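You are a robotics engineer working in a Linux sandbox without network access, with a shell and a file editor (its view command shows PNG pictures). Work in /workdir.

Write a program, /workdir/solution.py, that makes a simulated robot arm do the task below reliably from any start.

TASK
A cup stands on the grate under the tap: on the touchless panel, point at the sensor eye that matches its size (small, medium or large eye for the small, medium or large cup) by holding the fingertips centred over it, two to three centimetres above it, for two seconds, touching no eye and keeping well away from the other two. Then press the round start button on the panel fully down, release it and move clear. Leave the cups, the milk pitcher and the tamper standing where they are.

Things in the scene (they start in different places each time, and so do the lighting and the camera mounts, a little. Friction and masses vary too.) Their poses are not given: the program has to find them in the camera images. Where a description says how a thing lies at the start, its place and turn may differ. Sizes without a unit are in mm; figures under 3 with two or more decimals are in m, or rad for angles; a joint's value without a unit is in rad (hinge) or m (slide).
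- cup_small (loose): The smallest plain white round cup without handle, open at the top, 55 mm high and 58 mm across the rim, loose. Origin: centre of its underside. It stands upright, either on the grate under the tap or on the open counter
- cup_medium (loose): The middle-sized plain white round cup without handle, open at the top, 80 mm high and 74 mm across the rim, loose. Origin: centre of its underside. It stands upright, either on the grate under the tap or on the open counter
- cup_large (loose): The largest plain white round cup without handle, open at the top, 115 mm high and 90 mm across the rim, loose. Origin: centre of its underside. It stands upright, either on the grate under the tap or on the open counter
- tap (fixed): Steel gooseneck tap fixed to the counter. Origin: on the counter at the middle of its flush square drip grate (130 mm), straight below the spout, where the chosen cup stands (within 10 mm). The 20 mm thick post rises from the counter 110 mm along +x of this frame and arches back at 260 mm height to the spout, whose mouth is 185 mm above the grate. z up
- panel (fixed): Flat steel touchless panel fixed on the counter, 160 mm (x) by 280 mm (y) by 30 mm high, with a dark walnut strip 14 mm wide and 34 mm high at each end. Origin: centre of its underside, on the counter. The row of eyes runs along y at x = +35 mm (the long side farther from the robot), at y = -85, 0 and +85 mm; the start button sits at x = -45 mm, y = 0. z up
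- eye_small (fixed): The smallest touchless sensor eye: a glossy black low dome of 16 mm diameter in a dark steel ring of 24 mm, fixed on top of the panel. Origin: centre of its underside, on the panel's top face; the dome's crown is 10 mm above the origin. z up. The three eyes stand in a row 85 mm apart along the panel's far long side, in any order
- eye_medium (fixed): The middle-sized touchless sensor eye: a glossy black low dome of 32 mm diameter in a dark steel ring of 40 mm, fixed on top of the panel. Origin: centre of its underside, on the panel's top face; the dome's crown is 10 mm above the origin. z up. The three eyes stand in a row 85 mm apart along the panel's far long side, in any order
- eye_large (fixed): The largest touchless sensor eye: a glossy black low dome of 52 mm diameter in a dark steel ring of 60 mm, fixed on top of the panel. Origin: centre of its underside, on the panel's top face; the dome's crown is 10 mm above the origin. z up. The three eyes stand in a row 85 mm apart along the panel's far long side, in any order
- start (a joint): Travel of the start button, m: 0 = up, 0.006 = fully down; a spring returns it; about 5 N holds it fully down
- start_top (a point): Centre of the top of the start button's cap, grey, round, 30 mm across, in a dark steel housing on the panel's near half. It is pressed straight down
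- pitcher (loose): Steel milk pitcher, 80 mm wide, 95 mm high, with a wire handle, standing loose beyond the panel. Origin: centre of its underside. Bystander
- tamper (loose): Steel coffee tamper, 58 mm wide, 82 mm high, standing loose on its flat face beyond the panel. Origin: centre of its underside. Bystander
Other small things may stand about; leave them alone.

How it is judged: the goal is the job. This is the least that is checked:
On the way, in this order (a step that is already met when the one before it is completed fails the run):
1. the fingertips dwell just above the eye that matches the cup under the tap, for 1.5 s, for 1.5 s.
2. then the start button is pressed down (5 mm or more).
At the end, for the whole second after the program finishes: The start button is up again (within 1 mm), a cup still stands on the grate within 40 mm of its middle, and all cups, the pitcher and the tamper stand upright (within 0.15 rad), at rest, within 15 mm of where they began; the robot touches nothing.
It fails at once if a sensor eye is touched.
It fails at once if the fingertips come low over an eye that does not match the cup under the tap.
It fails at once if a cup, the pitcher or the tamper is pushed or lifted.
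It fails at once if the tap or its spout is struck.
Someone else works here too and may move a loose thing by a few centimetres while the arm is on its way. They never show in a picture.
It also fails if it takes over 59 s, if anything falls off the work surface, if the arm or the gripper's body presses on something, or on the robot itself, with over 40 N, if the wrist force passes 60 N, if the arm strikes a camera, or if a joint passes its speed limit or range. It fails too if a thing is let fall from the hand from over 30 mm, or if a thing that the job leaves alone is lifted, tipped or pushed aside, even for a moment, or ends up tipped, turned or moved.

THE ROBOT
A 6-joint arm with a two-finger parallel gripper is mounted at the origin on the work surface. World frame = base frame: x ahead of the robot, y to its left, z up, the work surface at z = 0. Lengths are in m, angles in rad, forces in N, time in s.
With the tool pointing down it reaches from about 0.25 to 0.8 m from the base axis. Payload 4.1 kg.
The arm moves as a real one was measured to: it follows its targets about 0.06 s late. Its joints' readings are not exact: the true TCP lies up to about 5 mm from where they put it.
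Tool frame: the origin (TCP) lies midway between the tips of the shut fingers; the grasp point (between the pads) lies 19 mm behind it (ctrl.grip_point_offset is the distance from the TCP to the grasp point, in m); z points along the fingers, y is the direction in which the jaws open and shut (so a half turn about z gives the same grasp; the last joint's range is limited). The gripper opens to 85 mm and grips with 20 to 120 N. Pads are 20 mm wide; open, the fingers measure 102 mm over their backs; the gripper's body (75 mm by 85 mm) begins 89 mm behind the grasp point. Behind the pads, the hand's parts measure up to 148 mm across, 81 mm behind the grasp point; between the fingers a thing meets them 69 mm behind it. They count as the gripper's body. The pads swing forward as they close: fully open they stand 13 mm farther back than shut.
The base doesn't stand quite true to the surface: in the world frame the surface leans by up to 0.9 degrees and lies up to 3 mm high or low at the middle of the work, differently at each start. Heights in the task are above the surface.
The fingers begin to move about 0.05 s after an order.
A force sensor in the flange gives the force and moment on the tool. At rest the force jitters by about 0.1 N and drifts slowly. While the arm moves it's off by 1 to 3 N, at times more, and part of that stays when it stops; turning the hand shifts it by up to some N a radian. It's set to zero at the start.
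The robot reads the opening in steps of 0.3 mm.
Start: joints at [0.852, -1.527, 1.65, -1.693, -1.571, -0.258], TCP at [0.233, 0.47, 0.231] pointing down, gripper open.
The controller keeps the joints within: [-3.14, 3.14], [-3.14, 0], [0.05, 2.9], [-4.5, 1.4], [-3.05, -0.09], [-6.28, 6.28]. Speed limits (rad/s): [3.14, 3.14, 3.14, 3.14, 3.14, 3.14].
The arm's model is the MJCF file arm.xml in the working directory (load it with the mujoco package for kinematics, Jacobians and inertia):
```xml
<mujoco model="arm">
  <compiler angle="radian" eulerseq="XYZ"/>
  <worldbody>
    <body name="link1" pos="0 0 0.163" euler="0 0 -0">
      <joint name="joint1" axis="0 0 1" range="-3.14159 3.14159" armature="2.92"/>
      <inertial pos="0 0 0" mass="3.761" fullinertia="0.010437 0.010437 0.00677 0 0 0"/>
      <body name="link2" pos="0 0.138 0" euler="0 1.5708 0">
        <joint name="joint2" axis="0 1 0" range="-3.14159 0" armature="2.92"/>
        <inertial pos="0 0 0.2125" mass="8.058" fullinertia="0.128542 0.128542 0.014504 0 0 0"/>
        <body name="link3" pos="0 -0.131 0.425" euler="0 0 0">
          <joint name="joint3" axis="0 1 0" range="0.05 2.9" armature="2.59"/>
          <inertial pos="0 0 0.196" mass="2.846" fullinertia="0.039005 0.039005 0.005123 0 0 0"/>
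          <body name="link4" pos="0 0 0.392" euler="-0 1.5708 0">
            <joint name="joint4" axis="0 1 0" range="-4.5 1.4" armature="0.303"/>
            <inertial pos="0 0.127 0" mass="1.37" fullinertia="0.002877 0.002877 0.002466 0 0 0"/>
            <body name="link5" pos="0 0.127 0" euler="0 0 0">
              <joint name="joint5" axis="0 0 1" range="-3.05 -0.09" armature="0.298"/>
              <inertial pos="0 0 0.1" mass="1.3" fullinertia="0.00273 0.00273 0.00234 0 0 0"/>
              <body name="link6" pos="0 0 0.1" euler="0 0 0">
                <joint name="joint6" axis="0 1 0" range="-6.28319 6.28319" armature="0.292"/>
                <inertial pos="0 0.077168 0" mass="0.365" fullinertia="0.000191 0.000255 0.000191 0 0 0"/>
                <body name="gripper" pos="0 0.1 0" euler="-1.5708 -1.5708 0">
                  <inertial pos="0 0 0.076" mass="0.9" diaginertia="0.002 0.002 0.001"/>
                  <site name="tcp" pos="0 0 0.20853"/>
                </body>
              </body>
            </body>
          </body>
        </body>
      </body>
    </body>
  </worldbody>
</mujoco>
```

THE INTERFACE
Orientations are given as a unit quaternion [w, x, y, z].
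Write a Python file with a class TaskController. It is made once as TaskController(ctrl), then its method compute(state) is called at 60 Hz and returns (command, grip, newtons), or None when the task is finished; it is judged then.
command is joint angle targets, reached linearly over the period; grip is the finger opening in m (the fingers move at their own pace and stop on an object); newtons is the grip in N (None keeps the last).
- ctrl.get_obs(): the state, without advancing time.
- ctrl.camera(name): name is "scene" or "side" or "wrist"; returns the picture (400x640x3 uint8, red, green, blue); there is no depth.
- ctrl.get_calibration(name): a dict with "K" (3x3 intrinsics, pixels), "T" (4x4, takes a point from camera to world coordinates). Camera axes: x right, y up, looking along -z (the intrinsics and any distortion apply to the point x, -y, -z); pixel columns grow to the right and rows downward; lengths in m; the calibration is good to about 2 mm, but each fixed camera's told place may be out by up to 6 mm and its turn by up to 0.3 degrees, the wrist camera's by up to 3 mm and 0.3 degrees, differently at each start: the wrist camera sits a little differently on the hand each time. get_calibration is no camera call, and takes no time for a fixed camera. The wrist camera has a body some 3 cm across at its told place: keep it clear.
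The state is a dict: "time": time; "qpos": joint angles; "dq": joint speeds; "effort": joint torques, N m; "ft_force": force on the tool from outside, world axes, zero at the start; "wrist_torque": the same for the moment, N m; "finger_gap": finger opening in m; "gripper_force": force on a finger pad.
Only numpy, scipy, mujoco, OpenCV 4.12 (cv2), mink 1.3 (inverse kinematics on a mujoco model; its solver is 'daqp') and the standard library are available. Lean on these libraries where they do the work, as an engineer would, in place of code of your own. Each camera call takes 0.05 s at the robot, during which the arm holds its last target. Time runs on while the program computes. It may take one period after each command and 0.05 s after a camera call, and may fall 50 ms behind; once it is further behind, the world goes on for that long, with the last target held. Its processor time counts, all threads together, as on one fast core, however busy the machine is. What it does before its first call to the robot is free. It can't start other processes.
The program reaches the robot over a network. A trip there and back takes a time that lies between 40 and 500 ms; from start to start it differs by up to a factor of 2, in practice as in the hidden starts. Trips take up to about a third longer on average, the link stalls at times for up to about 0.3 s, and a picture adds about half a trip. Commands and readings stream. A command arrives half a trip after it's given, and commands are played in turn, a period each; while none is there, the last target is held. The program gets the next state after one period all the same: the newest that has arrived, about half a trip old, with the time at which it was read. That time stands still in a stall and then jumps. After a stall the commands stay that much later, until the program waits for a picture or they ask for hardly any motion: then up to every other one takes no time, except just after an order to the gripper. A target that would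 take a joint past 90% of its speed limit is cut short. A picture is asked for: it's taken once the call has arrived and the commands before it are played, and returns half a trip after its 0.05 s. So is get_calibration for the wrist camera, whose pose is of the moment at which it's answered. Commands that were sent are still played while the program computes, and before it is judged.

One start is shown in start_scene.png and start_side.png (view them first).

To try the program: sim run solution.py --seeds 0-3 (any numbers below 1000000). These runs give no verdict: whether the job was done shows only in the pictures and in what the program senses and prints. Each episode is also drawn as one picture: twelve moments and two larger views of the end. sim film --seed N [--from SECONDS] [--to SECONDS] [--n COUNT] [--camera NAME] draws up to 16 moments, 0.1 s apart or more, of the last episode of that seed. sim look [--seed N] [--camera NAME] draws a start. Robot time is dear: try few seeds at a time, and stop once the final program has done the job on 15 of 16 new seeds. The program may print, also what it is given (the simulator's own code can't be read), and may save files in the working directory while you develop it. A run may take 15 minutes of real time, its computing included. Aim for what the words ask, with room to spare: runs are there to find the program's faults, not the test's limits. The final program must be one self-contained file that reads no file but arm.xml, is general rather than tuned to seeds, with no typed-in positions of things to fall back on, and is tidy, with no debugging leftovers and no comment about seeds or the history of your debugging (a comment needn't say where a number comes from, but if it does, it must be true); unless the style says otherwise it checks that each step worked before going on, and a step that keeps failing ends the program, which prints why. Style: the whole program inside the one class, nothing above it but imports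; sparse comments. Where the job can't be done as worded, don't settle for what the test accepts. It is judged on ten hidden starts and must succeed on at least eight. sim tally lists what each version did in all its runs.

View /workdir/start_scene.png

View /workdir/start_side.png

```bash
cd /workdir; ls -la; sim --help; sim run --help; sim look --help; sim film --help; nproc; python -V
```

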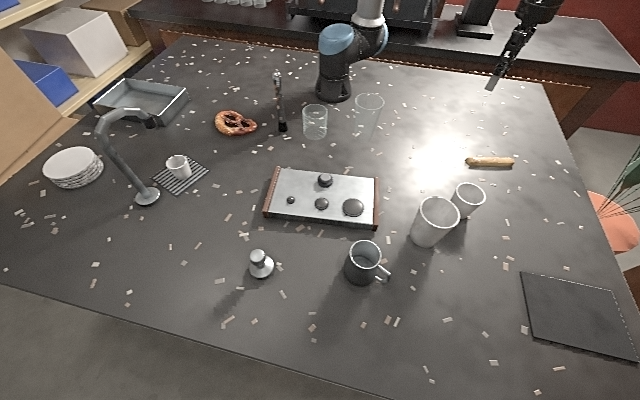

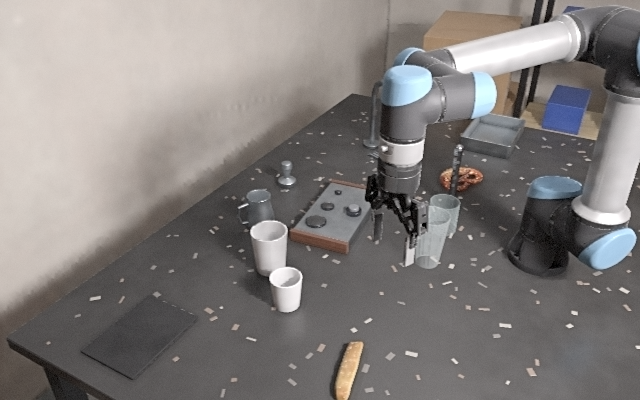

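```text
total 724
drwxr-xr-x  3 agent agent   4096 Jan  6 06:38 .
drwxr-xr-x 23 root  root    4096 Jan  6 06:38 ..
-rw-r--r--  1 agent agent   1909 Jan  1  1970 arm.xml
drwxr-xr-x  2 agent agent   4096 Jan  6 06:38 pics
-rw-r--r--  1 agent agent 374427 Jan  1  1970 start_scene.png
-rw-r--r--  1 agent agent 345596 Jan  1  1970 start_side.png
usage: sim [-h] {run,look,film,tally} ...

positional arguments:
  {run,look,film,tally}

options:
  -h, --help            show this help message and exit
usage: sim run [-h] [--seeds SEEDS] [--film] program

positional arguments:
  program

options:
  -h, --help     show this help message and exit
  --seeds SEEDS
  --film
usage: sim look [-h] [--seed SEED] [--camera CAMERA]

options:
  -h, --help       show this help message and exit
  --seed SEED
  --camera CAMERA
usage: sim film [-h] [--seed SEED] [--from START] [--to STOP] [--n N]
                [--camera CAMERA]

options:
  -h, --help       show this help message and exit
  --seed SEED
  --from START
  --to STOP
  --n N
  --camera CAMERA
4
Python 3.13.15
```

```bash
cd /workdir; for s in 1 2 3 4 5 6; do sim look --seed $s; done; sim look --seed 1 --camera wrist; ls pics; sim tally
```

```text
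picture: /workdir/pics/look_1.png
picture: /workdir/pics/look_2.png
picture: /workdir/pics/look_3.png
picture: /workdir/pics/look_4.png
picture: /workdir/pics/look_5.png
picture: /workdir/pics/look_6.png
picture: /workdir/pics/look_7.png
look_1.png
look_2.png
look_3.png
look_4.png
look_5.png
look_6.png
look_7.png
no runs yet
```

```bash
cd /workdir; python -c "
import cv2,numpy as np
im=[cv2.imread(f'pics/look_{i}.png') for i in range(1,8)]
print([i.shape for i in im])
cv2.imwrite('m.png',np.vstack([np.hstack(im[i:i+2]) for i in (0,2,4)]))"
```

View /workdir/m.png

View /workdir/pics/look_7.png

```text
[(400, 640, 3), (400, 640, 3), (400, 640, 3), (400, 640, 3), (400, 640, 3), (400, 640, 3), (400, 640, 3)]
```

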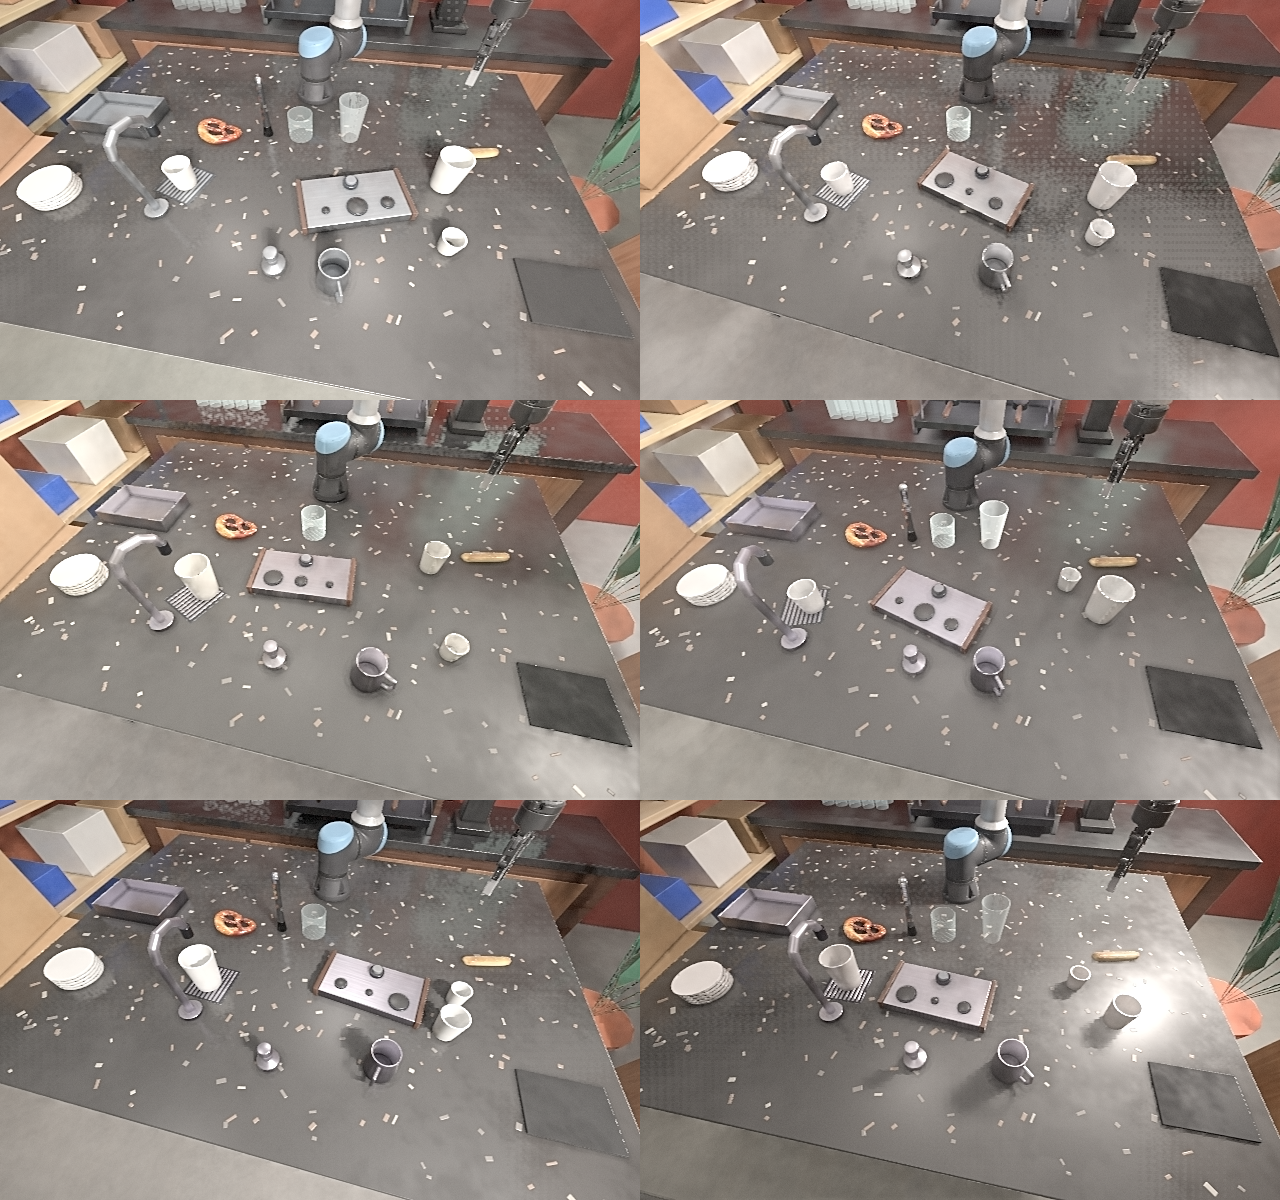

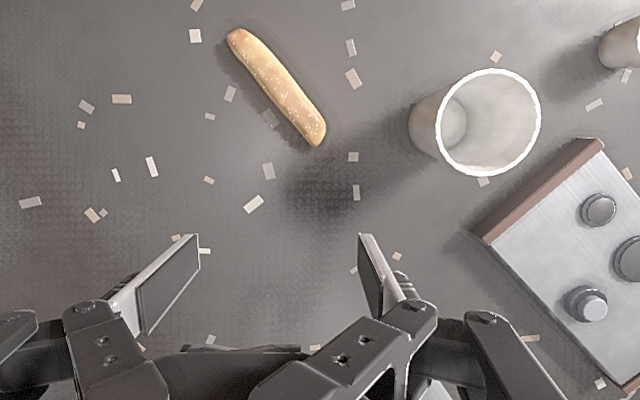

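```bash
cd /workdir; mkdir -p data; cat > probe.py <<'E'
import numpy as np, mujoco, pickle, time, os
class TaskController:
    def __init__(s, ctrl):
        s.c=ctrl
    def compute(s, st):
        np.set_printoptions(precision=4,suppress=True)
        m=mujoco.MjModel.from_xml_path('arm.xml'); d=mujoco.MjData(m)
        d.qpos[:]=st['qpos']; mujoco.mj_kinematics(m,d)
        T=np.eye(4); T[:3,:3]=d.site_xmat[0].reshape(3,3); T[:3,3]=d.site_xpos[0]
        print(st, T, [a for a in dir(s.c) if a[0]!='_'])
        for n in ('scene','side','wrist'):
            c=s.c.get_calibration(n); print(n,c)
        print(np.linalg.inv(T)@c['T'])
        print(s.c.get_obs()['time'], os.getcwd())
        return None
E
sim run probe.py --seeds 1
```

```text
seed 1: ran (1.47 s)
  peaks (forces smoothed over 0.04 s; joint_speed as a share of its limit): {'wrist_N': 0.02, 'joint_speed': 0.0}
  printed:
    {'time': 0.0, 'qpos': array([ 0.8519, -1.5271,  1.6496, -1.6932, -1.5708, -0.2581]), 'dq': array([-0.0005,  0.0001, -0.0012, -0.0003,  0.0018,  0.0013]), 'effort': array([ -0.3625, -24.6127, -22.9713,  -2.5257,  -0.0059,   0.0086]), 'ft_force': array([0., 0., 0.]), 'wrist_torque': array([0.0076, 0.0051, 0.0029]), 'gripper_force': 0.0, 'finger_gap': 0.085273} [[ 0.4447  0.8957 -0.0001  0.2334]
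     [ 0.8957 -0.4447 -0.0001  0.4702]
     [-0.0001 -0.     -1.      0.2311]
     [ 0.      0.      0.      1.    ]] ['IKError', 'camera', 'get_calibration', 'get_obs', 'grip_point_offset']
    scene {'K': array([[268.2644,   0.    , 318.9404],
           [  0.    , 268.2644, 199.4834],
           [  0.    ,   0.    ,   1.    ]]), 'T': array([[-0.1581, -0.79  ,  0.5924,  0.9821],
           [ 0.9874, -0.1312,  0.0886,  0.166 ],
           [ 0.0077,  0.599 ,  0.8007,  0.6136],
           [ 0.    ,  0.    ,  0.    ,  1.    ]])}
    side {'K': array([[540.1248,   0.    , 320.0941],
           [  0.    , 540.1248, 197.3835],
           [  0.    ,   0.    ,   1.    ]]), 'T': array([[-0.8914,  0.232 , -0.3894, -0.0323],
           [-0.4532, -0.4699,  0.7575,  1.2699],
           [-0.0073,  0.8517,  0.524 ,  0.8743],
           [ 0.    ,  0.    ,  0.    ,  1.    ]])}
    wrist {'K': array([[343.8287,   0.    , 312.7806],
           [  0.    , 343.8287, 200.9498],
           [  0.    ,   0.    ,   1.    ]]), 'T': array([[ 0.8961,  0.433 ,  0.0979,  0.2776],
           [-0.4439,  0.8735,  0.2   ,  0.5208],
           [ 0.0011, -0.2227,  0.9749,  0.4203],
           [ 0.    ,  0.    ,  0.    ,  1.    ]])}
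    [[ 0.0008  0.9749  0.2226  0.0649]
     [ 1.     -0.0006 -0.0013  0.017 ]
     [-0.0011  0.2226 -0.9749 -0.1891]
     [ 0.      0.      0.      1.    ]]
    0.0917 /workdir
1 run
```

```bash
cd /workdir; cat > r.py <<'E'
import cv2,numpy as np
K=np.array([[268.2644,0,318.94],[0,268.2644,199.48],[0,0,1]])
T=np.array([[-0.1581,-0.79,0.5924,0.9821],[0.9874,-0.1312,0.0886,0.166],[0.0077,0.599,0.8007,0.6136],[0,0,0,1]])
P=K@np.diag([1,-1,-1])@np.linalg.inv(T)[:3]
im=cv2.imread('pics/look_1.png')
A=np.array([[0,-.001,1.0],[-.001,0,.7],[0,0,0],[0,0,1]])
o=cv2.warpPerspective(im,P@A,(1400,1000),flags=cv2.INTER_CUBIC|cv2.WARP_INVERSE_MAP)
for i in range(0,1400,100): cv2.line(o,(i,0),(i,1000),(0,255,0),1); cv2.putText(o,'%.1f'%(.7-i/1000),(i,15),0,.5,(0,0,255))
for i in range(0,1000,100): cv2.line(o,(0,i),(1400,i),(0,255,0),1); cv2.putText(o,'%.1f'%(1-i/1000),(0,i),0,.5,(0,0,255))
cv2.imwrite('m.png',o)
E
python r.py
```

View /workdir/m.png

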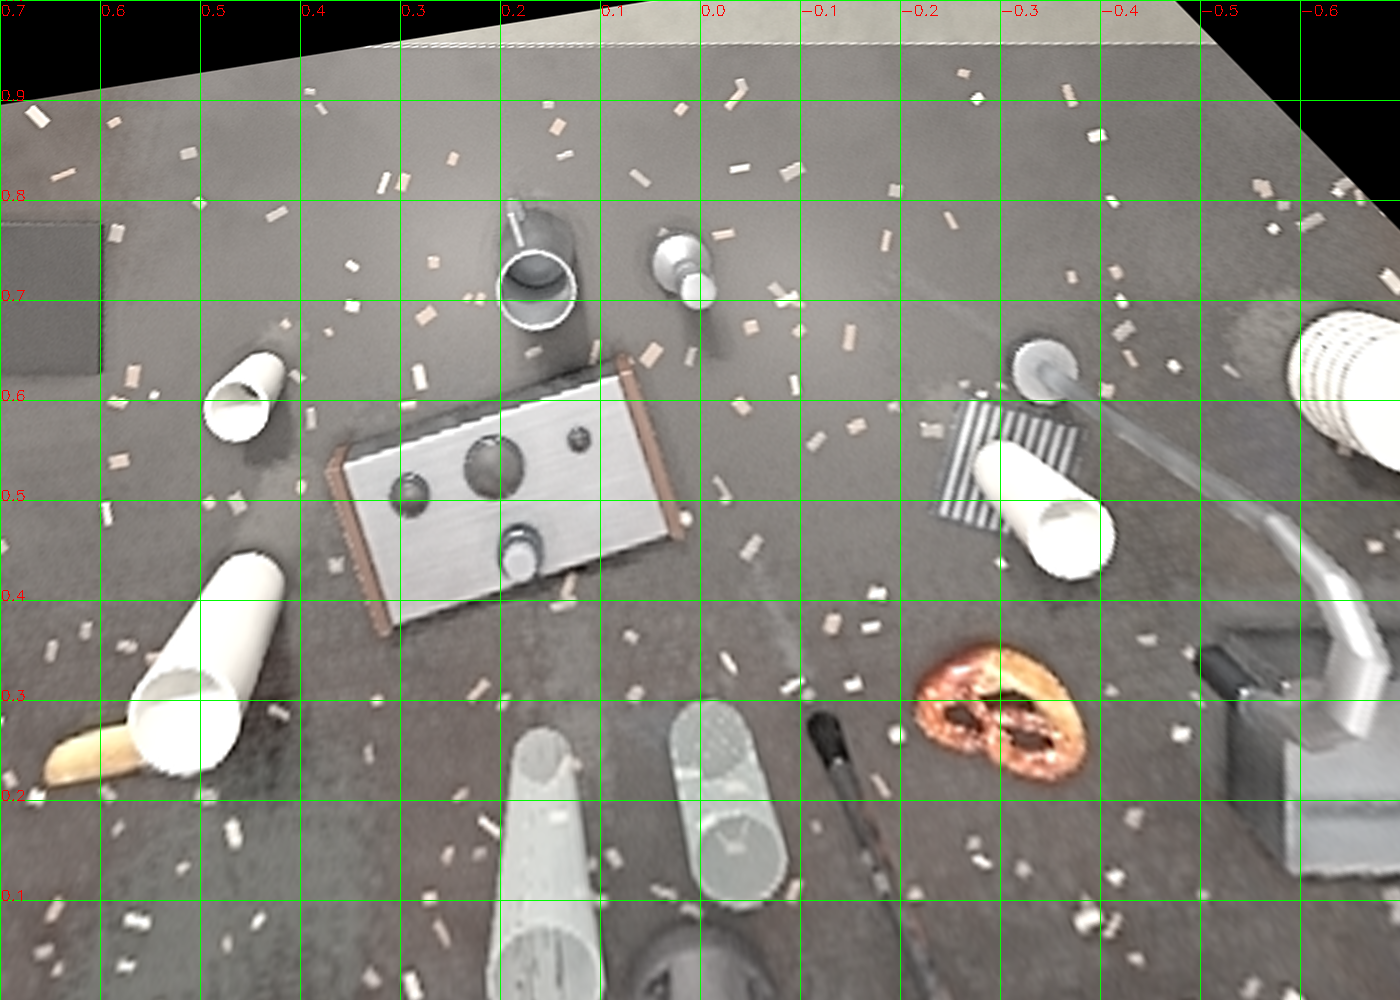

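```bash
cd /workdir; cat > probe.py <<'E'
import numpy as np, mujoco, pickle, time, os
from scipy.spatial.transform import Rotation as Ro
class TaskController:
    def __init__(s, ctrl):
        s.c=ctrl; s.m=mujoco.MjModel.from_xml_path('arm.xml'); s.d=mujoco.MjData(s.m); s.g=s.run(); s.log=[]; s.gap=0.085
    def fk(s,q):
        s.d.qpos[:]=q; mujoco.mj_kinematics(s.m,s.d); mujoco.mj_comPos(s.m,s.d)
        T=np.eye(4); T[:3,:3]=s.d.site_xmat[0].reshape(3,3); T[:3,3]=s.d.site_xpos[0]; return T
    def ik(s,p,yaw,q):
        R=Ro.from_euler('z',yaw).as_matrix()@np.diag([1,-1,-1.]); q=q.copy()
        for i in range(100):
            T=s.fk(q); J=np.zeros((6,6)); mujoco.mj_jacSite(s.m,s.d,J[:3],J[3:],0)
            e=np.r_[p-T[:3,3],Ro.from_matrix(R@T[:3,:3].T).as_rotvec()]
            dq=np.linalg.solve(J,e); q+=dq*min(1,.2/(abs(dq).max()+1e-9))
        return q
    def go(s,p,yaw,t):
        q0=s.q; q1=s.ik(np.array(p),yaw,q0)
        for u in np.linspace(0,1,int(t*60)):
            s.q=q0+(q1-q0)*(10*u**3-15*u**4+6*u**5); yield
        for i in range(30): yield
    def snap(s,n):
        im=s.c.camera(n); c=s.c.get_calibration(n); st=s.c.get_obs()
        s.log.append(dict(n=n,im=im,**c,F=s.fk(st['qpos']),Fc=s.fk(s.q),t=st['time'],gap=st['finger_gap']))
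        if n=='wrist': print(st['time'],(np.linalg.inv(s.log[-1]['F'])@c['T'])[:3,3].round(4),(s.log[-1]['F']-s.log[-1]['Fc'])[:3,3].round(4))
    def run(s):
        s.q=s.st['qpos'].copy()
        s.snap('scene'); s.snap('side'); s.snap('wrist'); s.gap=0
        yield from s.go([.3,.42,.36],.8,1.)
        yield from s.go([.45,.12,.36],0,1.3); s.snap('wrist')
        yield from s.go([.42,-.12,.36],0,1.2); s.snap('wrist')
        yield from s.go([.40,-.25,.36],0,1.); s.snap('wrist')
        yield from s.go([.48,.14,.36],0,1.3)
        yield from s.go([.48,.14,.18],0,1.); s.snap('wrist')
        pickle.dump(s.log,open('data/%d.pkl'%len(os.listdir('data')),'wb'))
    def compute(s, st):
        s.st=st
        try: next(s.g)
        except StopIteration: return None
        return s.q,s.gap,None
E
sim run probe.py --seeds 1-6; ls data
cat > v.py <<'E'
import pickle,cv2,numpy as np,glob
L=[pickle.load(open(f,'rb')) for f in sorted(glob.glob('data/*.pkl'))]
cv2.imwrite('m.png',np.vstack([np.hstack([l[i]['im'][...,::-1] for i in (3,5,6)]) for l in L[:6]]))
E
python v.py
```

View /workdir/m.png

```text
seed 1: ran (14.25 s)
  peaks (forces smoothed over 0.04 s; joint_speed as a share of its limit): {'wrist_N': 3.85, 'joint_speed': 0.4}
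  printed:
    0.9917 [ 0.0648  0.017  -0.1891] [0. 0. 0.]
    4.825 [ 0.0648  0.017  -0.1891] [ 0. -0. -0.]
    7.025 [ 0.0649  0.017  -0.1891] [0. 0. 0.]
    9.0667 [ 0.0649  0.017  -0.1891] [-0. -0.  0.]
    12.8583 [ 0.0649  0.017  -0.1891] [ 0. -0. -0.]
seed 2: ran (15.22 s)
  peaks (forces smoothed over 0.04 s; joint_speed as a share of its limit): {'wrist_N': 3.76, 'joint_speed': 0.4}
  printed:
    1.3417 [ 0.0649  0.017  -0.1891] [ 0. -0.  0.]
    5.4167 [ 0.0649  0.017  -0.1891] [-0.  0.  0.]
    7.7417 [ 0.0649  0.017  -0.1891] [ 0.  0. -0.]
    9.8917 [ 0.0648  0.0171 -0.1891] [ 0.  0. -0.]
    13.8167 [ 0.0649  0.017  -0.1891] [ 0. -0.  0.]
seed 3: ran (13.57 s)
  peaks (forces smoothed over 0.04 s; joint_speed as a share of its limit): {'wrist_N': 4.06, 'joint_speed': 0.4}
  printed:
    0.7917 [ 0.0649  0.0171 -0.1891] [-0. -0. -0.]
    4.4917 [ 0.0648  0.017  -0.1891] [ 0.  0. -0.]
    6.625 [ 0.0648  0.017  -0.1891] [ 0.  0. -0.]
    8.5417 [ 0.0649  0.017  -0.1891] [ 0. -0. -0.]
    12.2 [ 0.0649  0.017  -0.1891] [-0. -0. -0.]
seed 4: ran (13.89 s)
  peaks (forces smoothed over 0.04 s; joint_speed as a share of its limit): {'wrist_N': 6.07, 'joint_speed': 0.4}
  printed:
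    0.9333 [ 0.0649  0.017  -0.1891] [ 0. -0. -0.]
    4.7083 [ 0.0649  0.017  -0.1891] [-0.  0. -0.]
    6.85 [ 0.0649  0.017  -0.1891] [-0. -0. -0.]
    8.7917 [ 0.0649  0.017  -0.1891] [-0.  0.  0.]
    12.5167 [ 0.0649  0.017  -0.1891] [-0. -0.  0.]
seed 5: ran (14.29 s)
  peaks (forces smoothed over 0.04 s; joint_speed as a share of its limit): {'wrist_N': 4.95, 'joint_speed': 0.4}
  printed:
    1.175 [ 0.0649  0.017  -0.1891] [ 0. -0. -0.]
    5.0 [ 0.0649  0.017  -0.1891] [-0.  0. -0.]
    7.15 [ 0.0649  0.017  -0.1891] [ 0. -0.  0.]
    9.1417 [ 0.0648  0.0171 -0.1891] [ 0.  0. -0.]
    12.9167 [ 0.0648  0.017  -0.1891] [ 0. -0.  0.]
seed 6: ran (13.98 s)
  peaks (forces smoothed over 0.04 s; joint_speed as a share of its limit): {'wrist_N': 3.17, 'joint_speed': 0.4}
  printed:
    0.9333 [ 0.0649  0.017  -0.1891] [-0.  0. -0.]
    4.7 [ 0.0648  0.017  -0.1891] [ 0. -0. -0.]
    6.8417 [ 0.0649  0.017  -0.1891] [-0. -0. -0.]
    8.7667 [ 0.0649  0.017  -0.1891] [0. 0. 0.]
    12.6 [ 0.0649  0.017  -0.1891] [-0. -0. -0.]
seed 1 drawn, picture: /workdir/pics/film_7_1.png
seed 2 drawn, picture: /workdir/pics/film_7_2.png
seed 3 drawn, picture: /workdir/pics/film_7_3.png
seed 4 drawn, picture: /workdir/pics/film_7_4.png
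seed 5 drawn, picture: /workdir/pics/film_7_5.png
seed 6 drawn, picture: /workdir/pics/film_7_6.png
6 run
0.pkl
1.pkl
2.pkl
3.pkl
4.pkl
5.pkl
```

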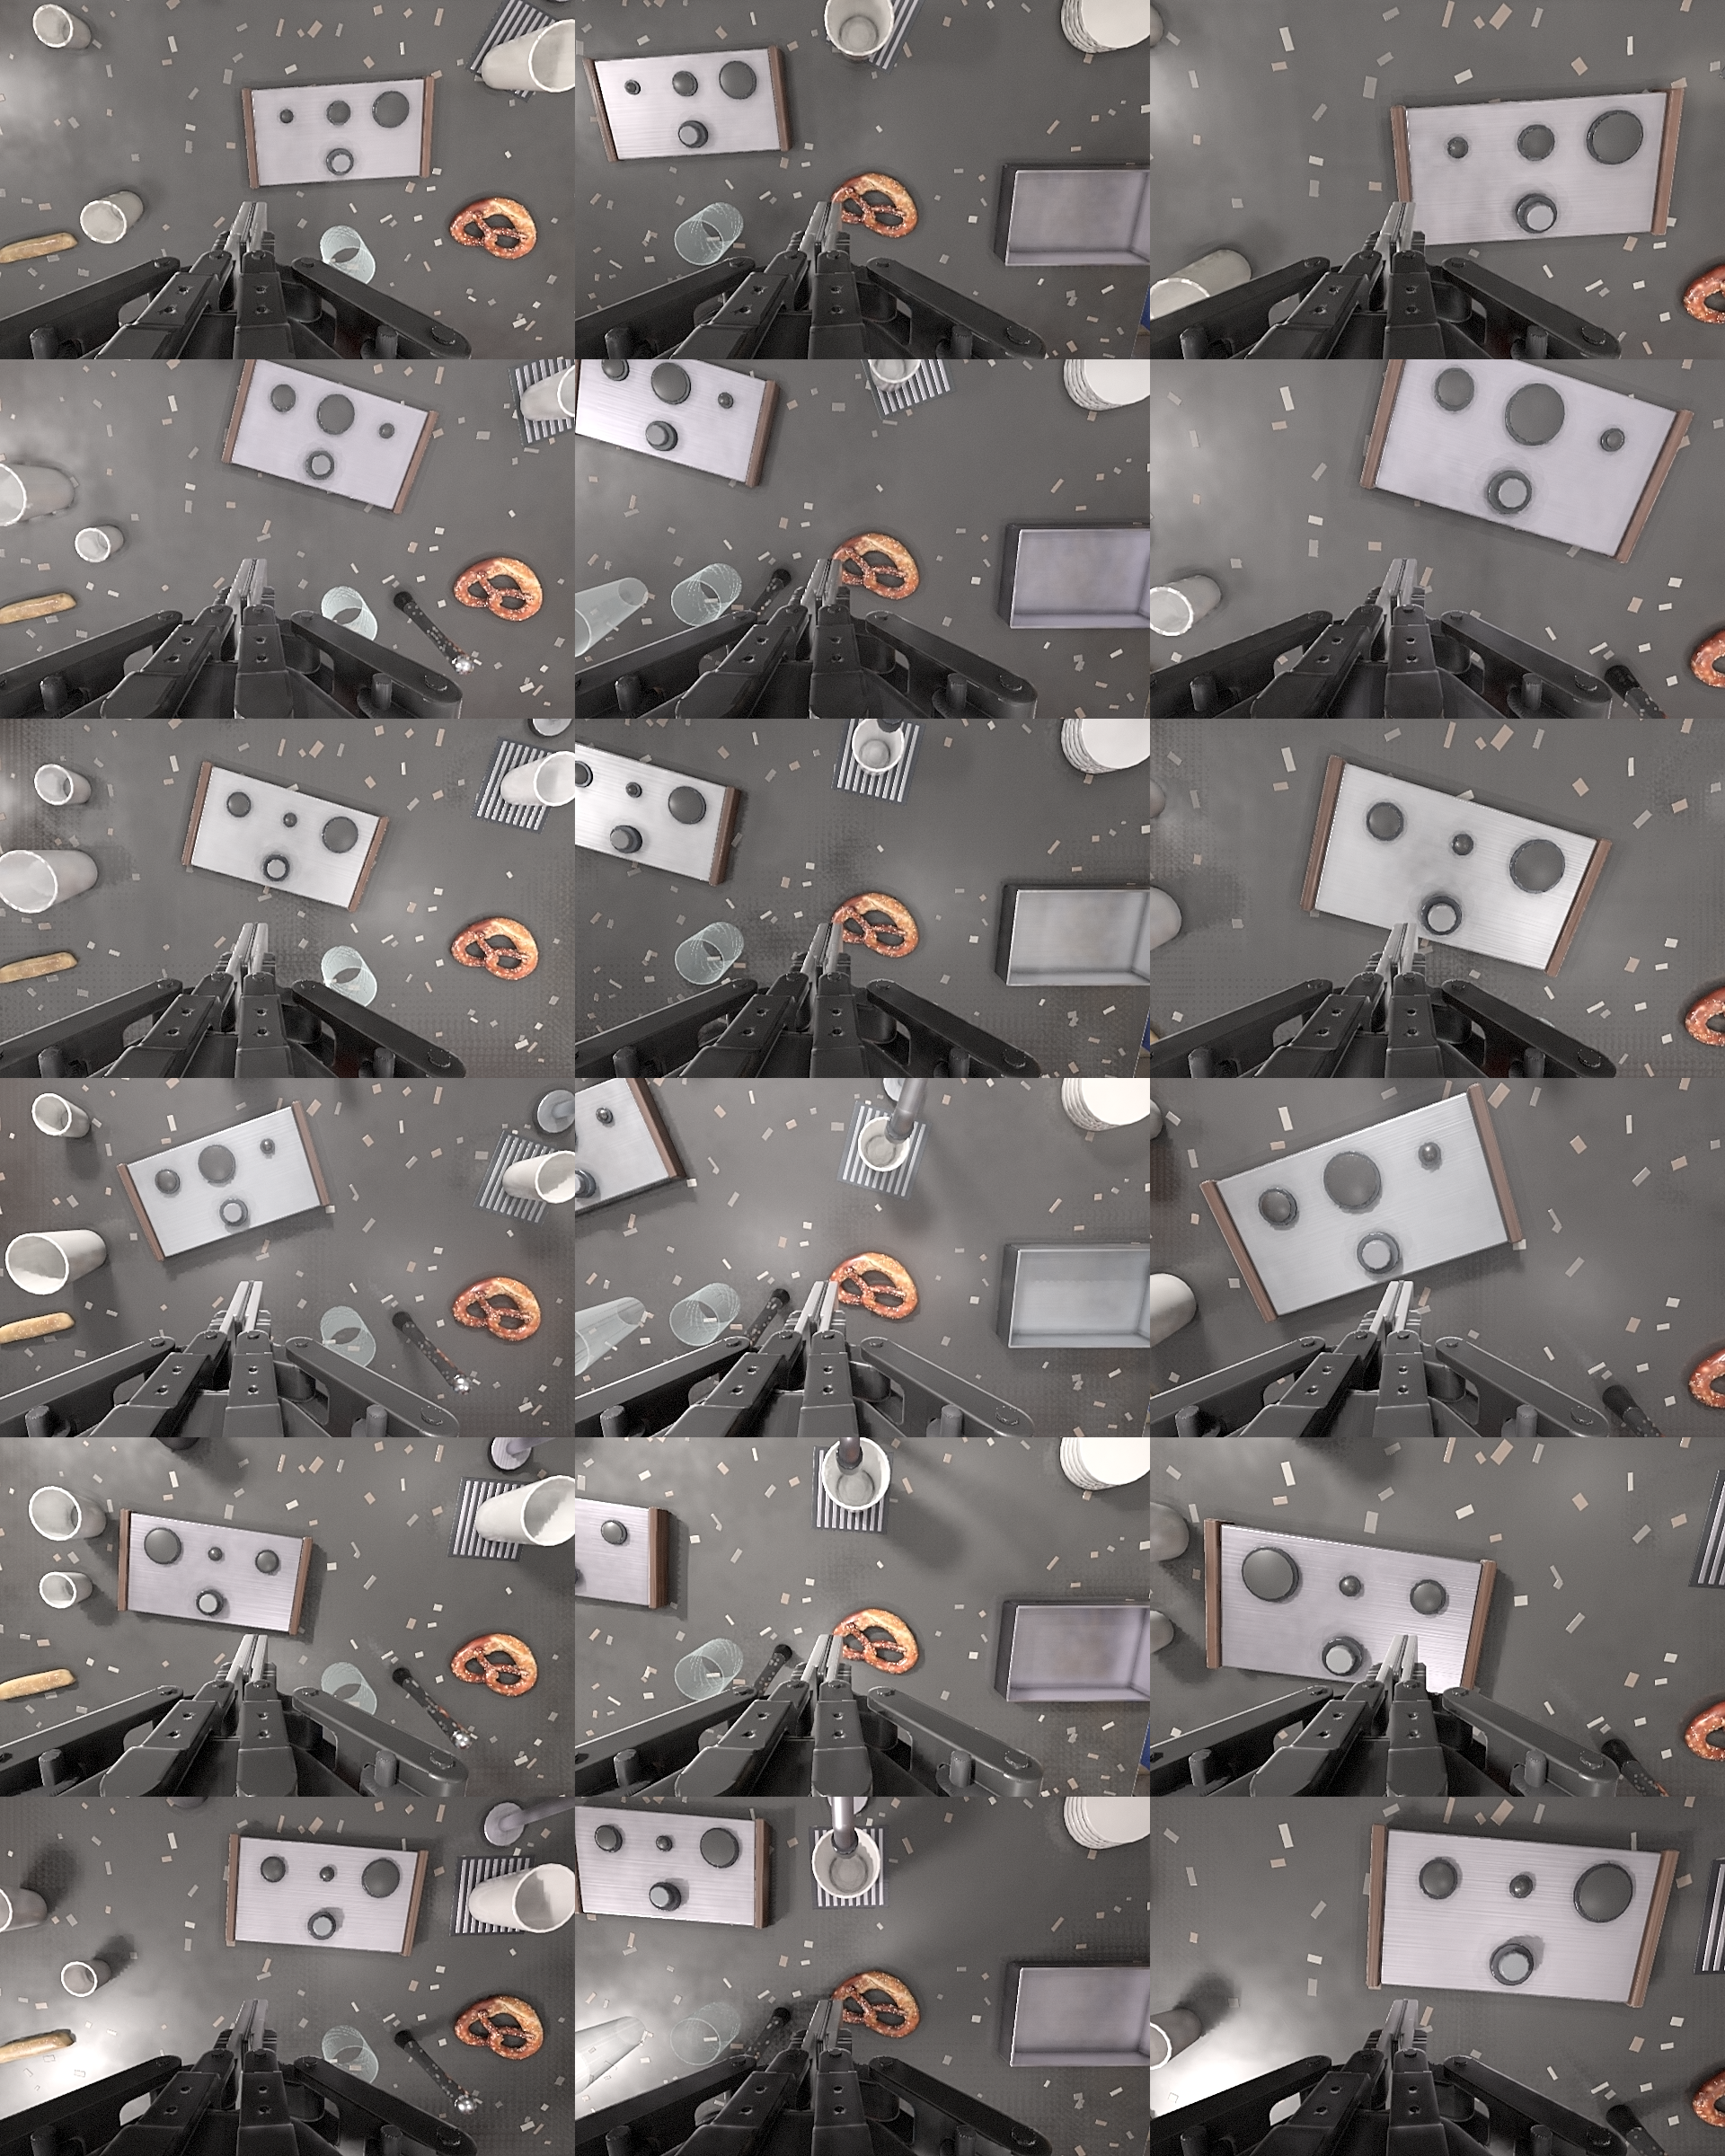

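```bash
cd /workdir; cat > v.py <<'E'
import pickle,cv2,numpy as np,glob
L=[pickle.load(open(f,'rb')) for f in sorted(glob.glob('data/*.pkl'))]
z=lambda im,k:cv2.resize(im[...,::-1],None,fx=k,fy=k,interpolation=cv2.INTER_CUBIC)
cv2.imwrite('m.png',np.vstack([z(L[4][6]['im'][70:310,40:420],4),z(L[3][6]['im'][30:270,40:420],4)]))
cv2.imwrite('m2.png',np.vstack([np.hstack([z(l[2]['im'][215:305,130:230],4),z(l[2]['im'][215:305,330:430],4),z(l[3]['im'][215:305,230:330],4),z(l[4]['im'][215:305,230:330],4)]) for l in L[:5]]))
E
python v.py
```

View /workdir/m.png

View /workdir/m2.png

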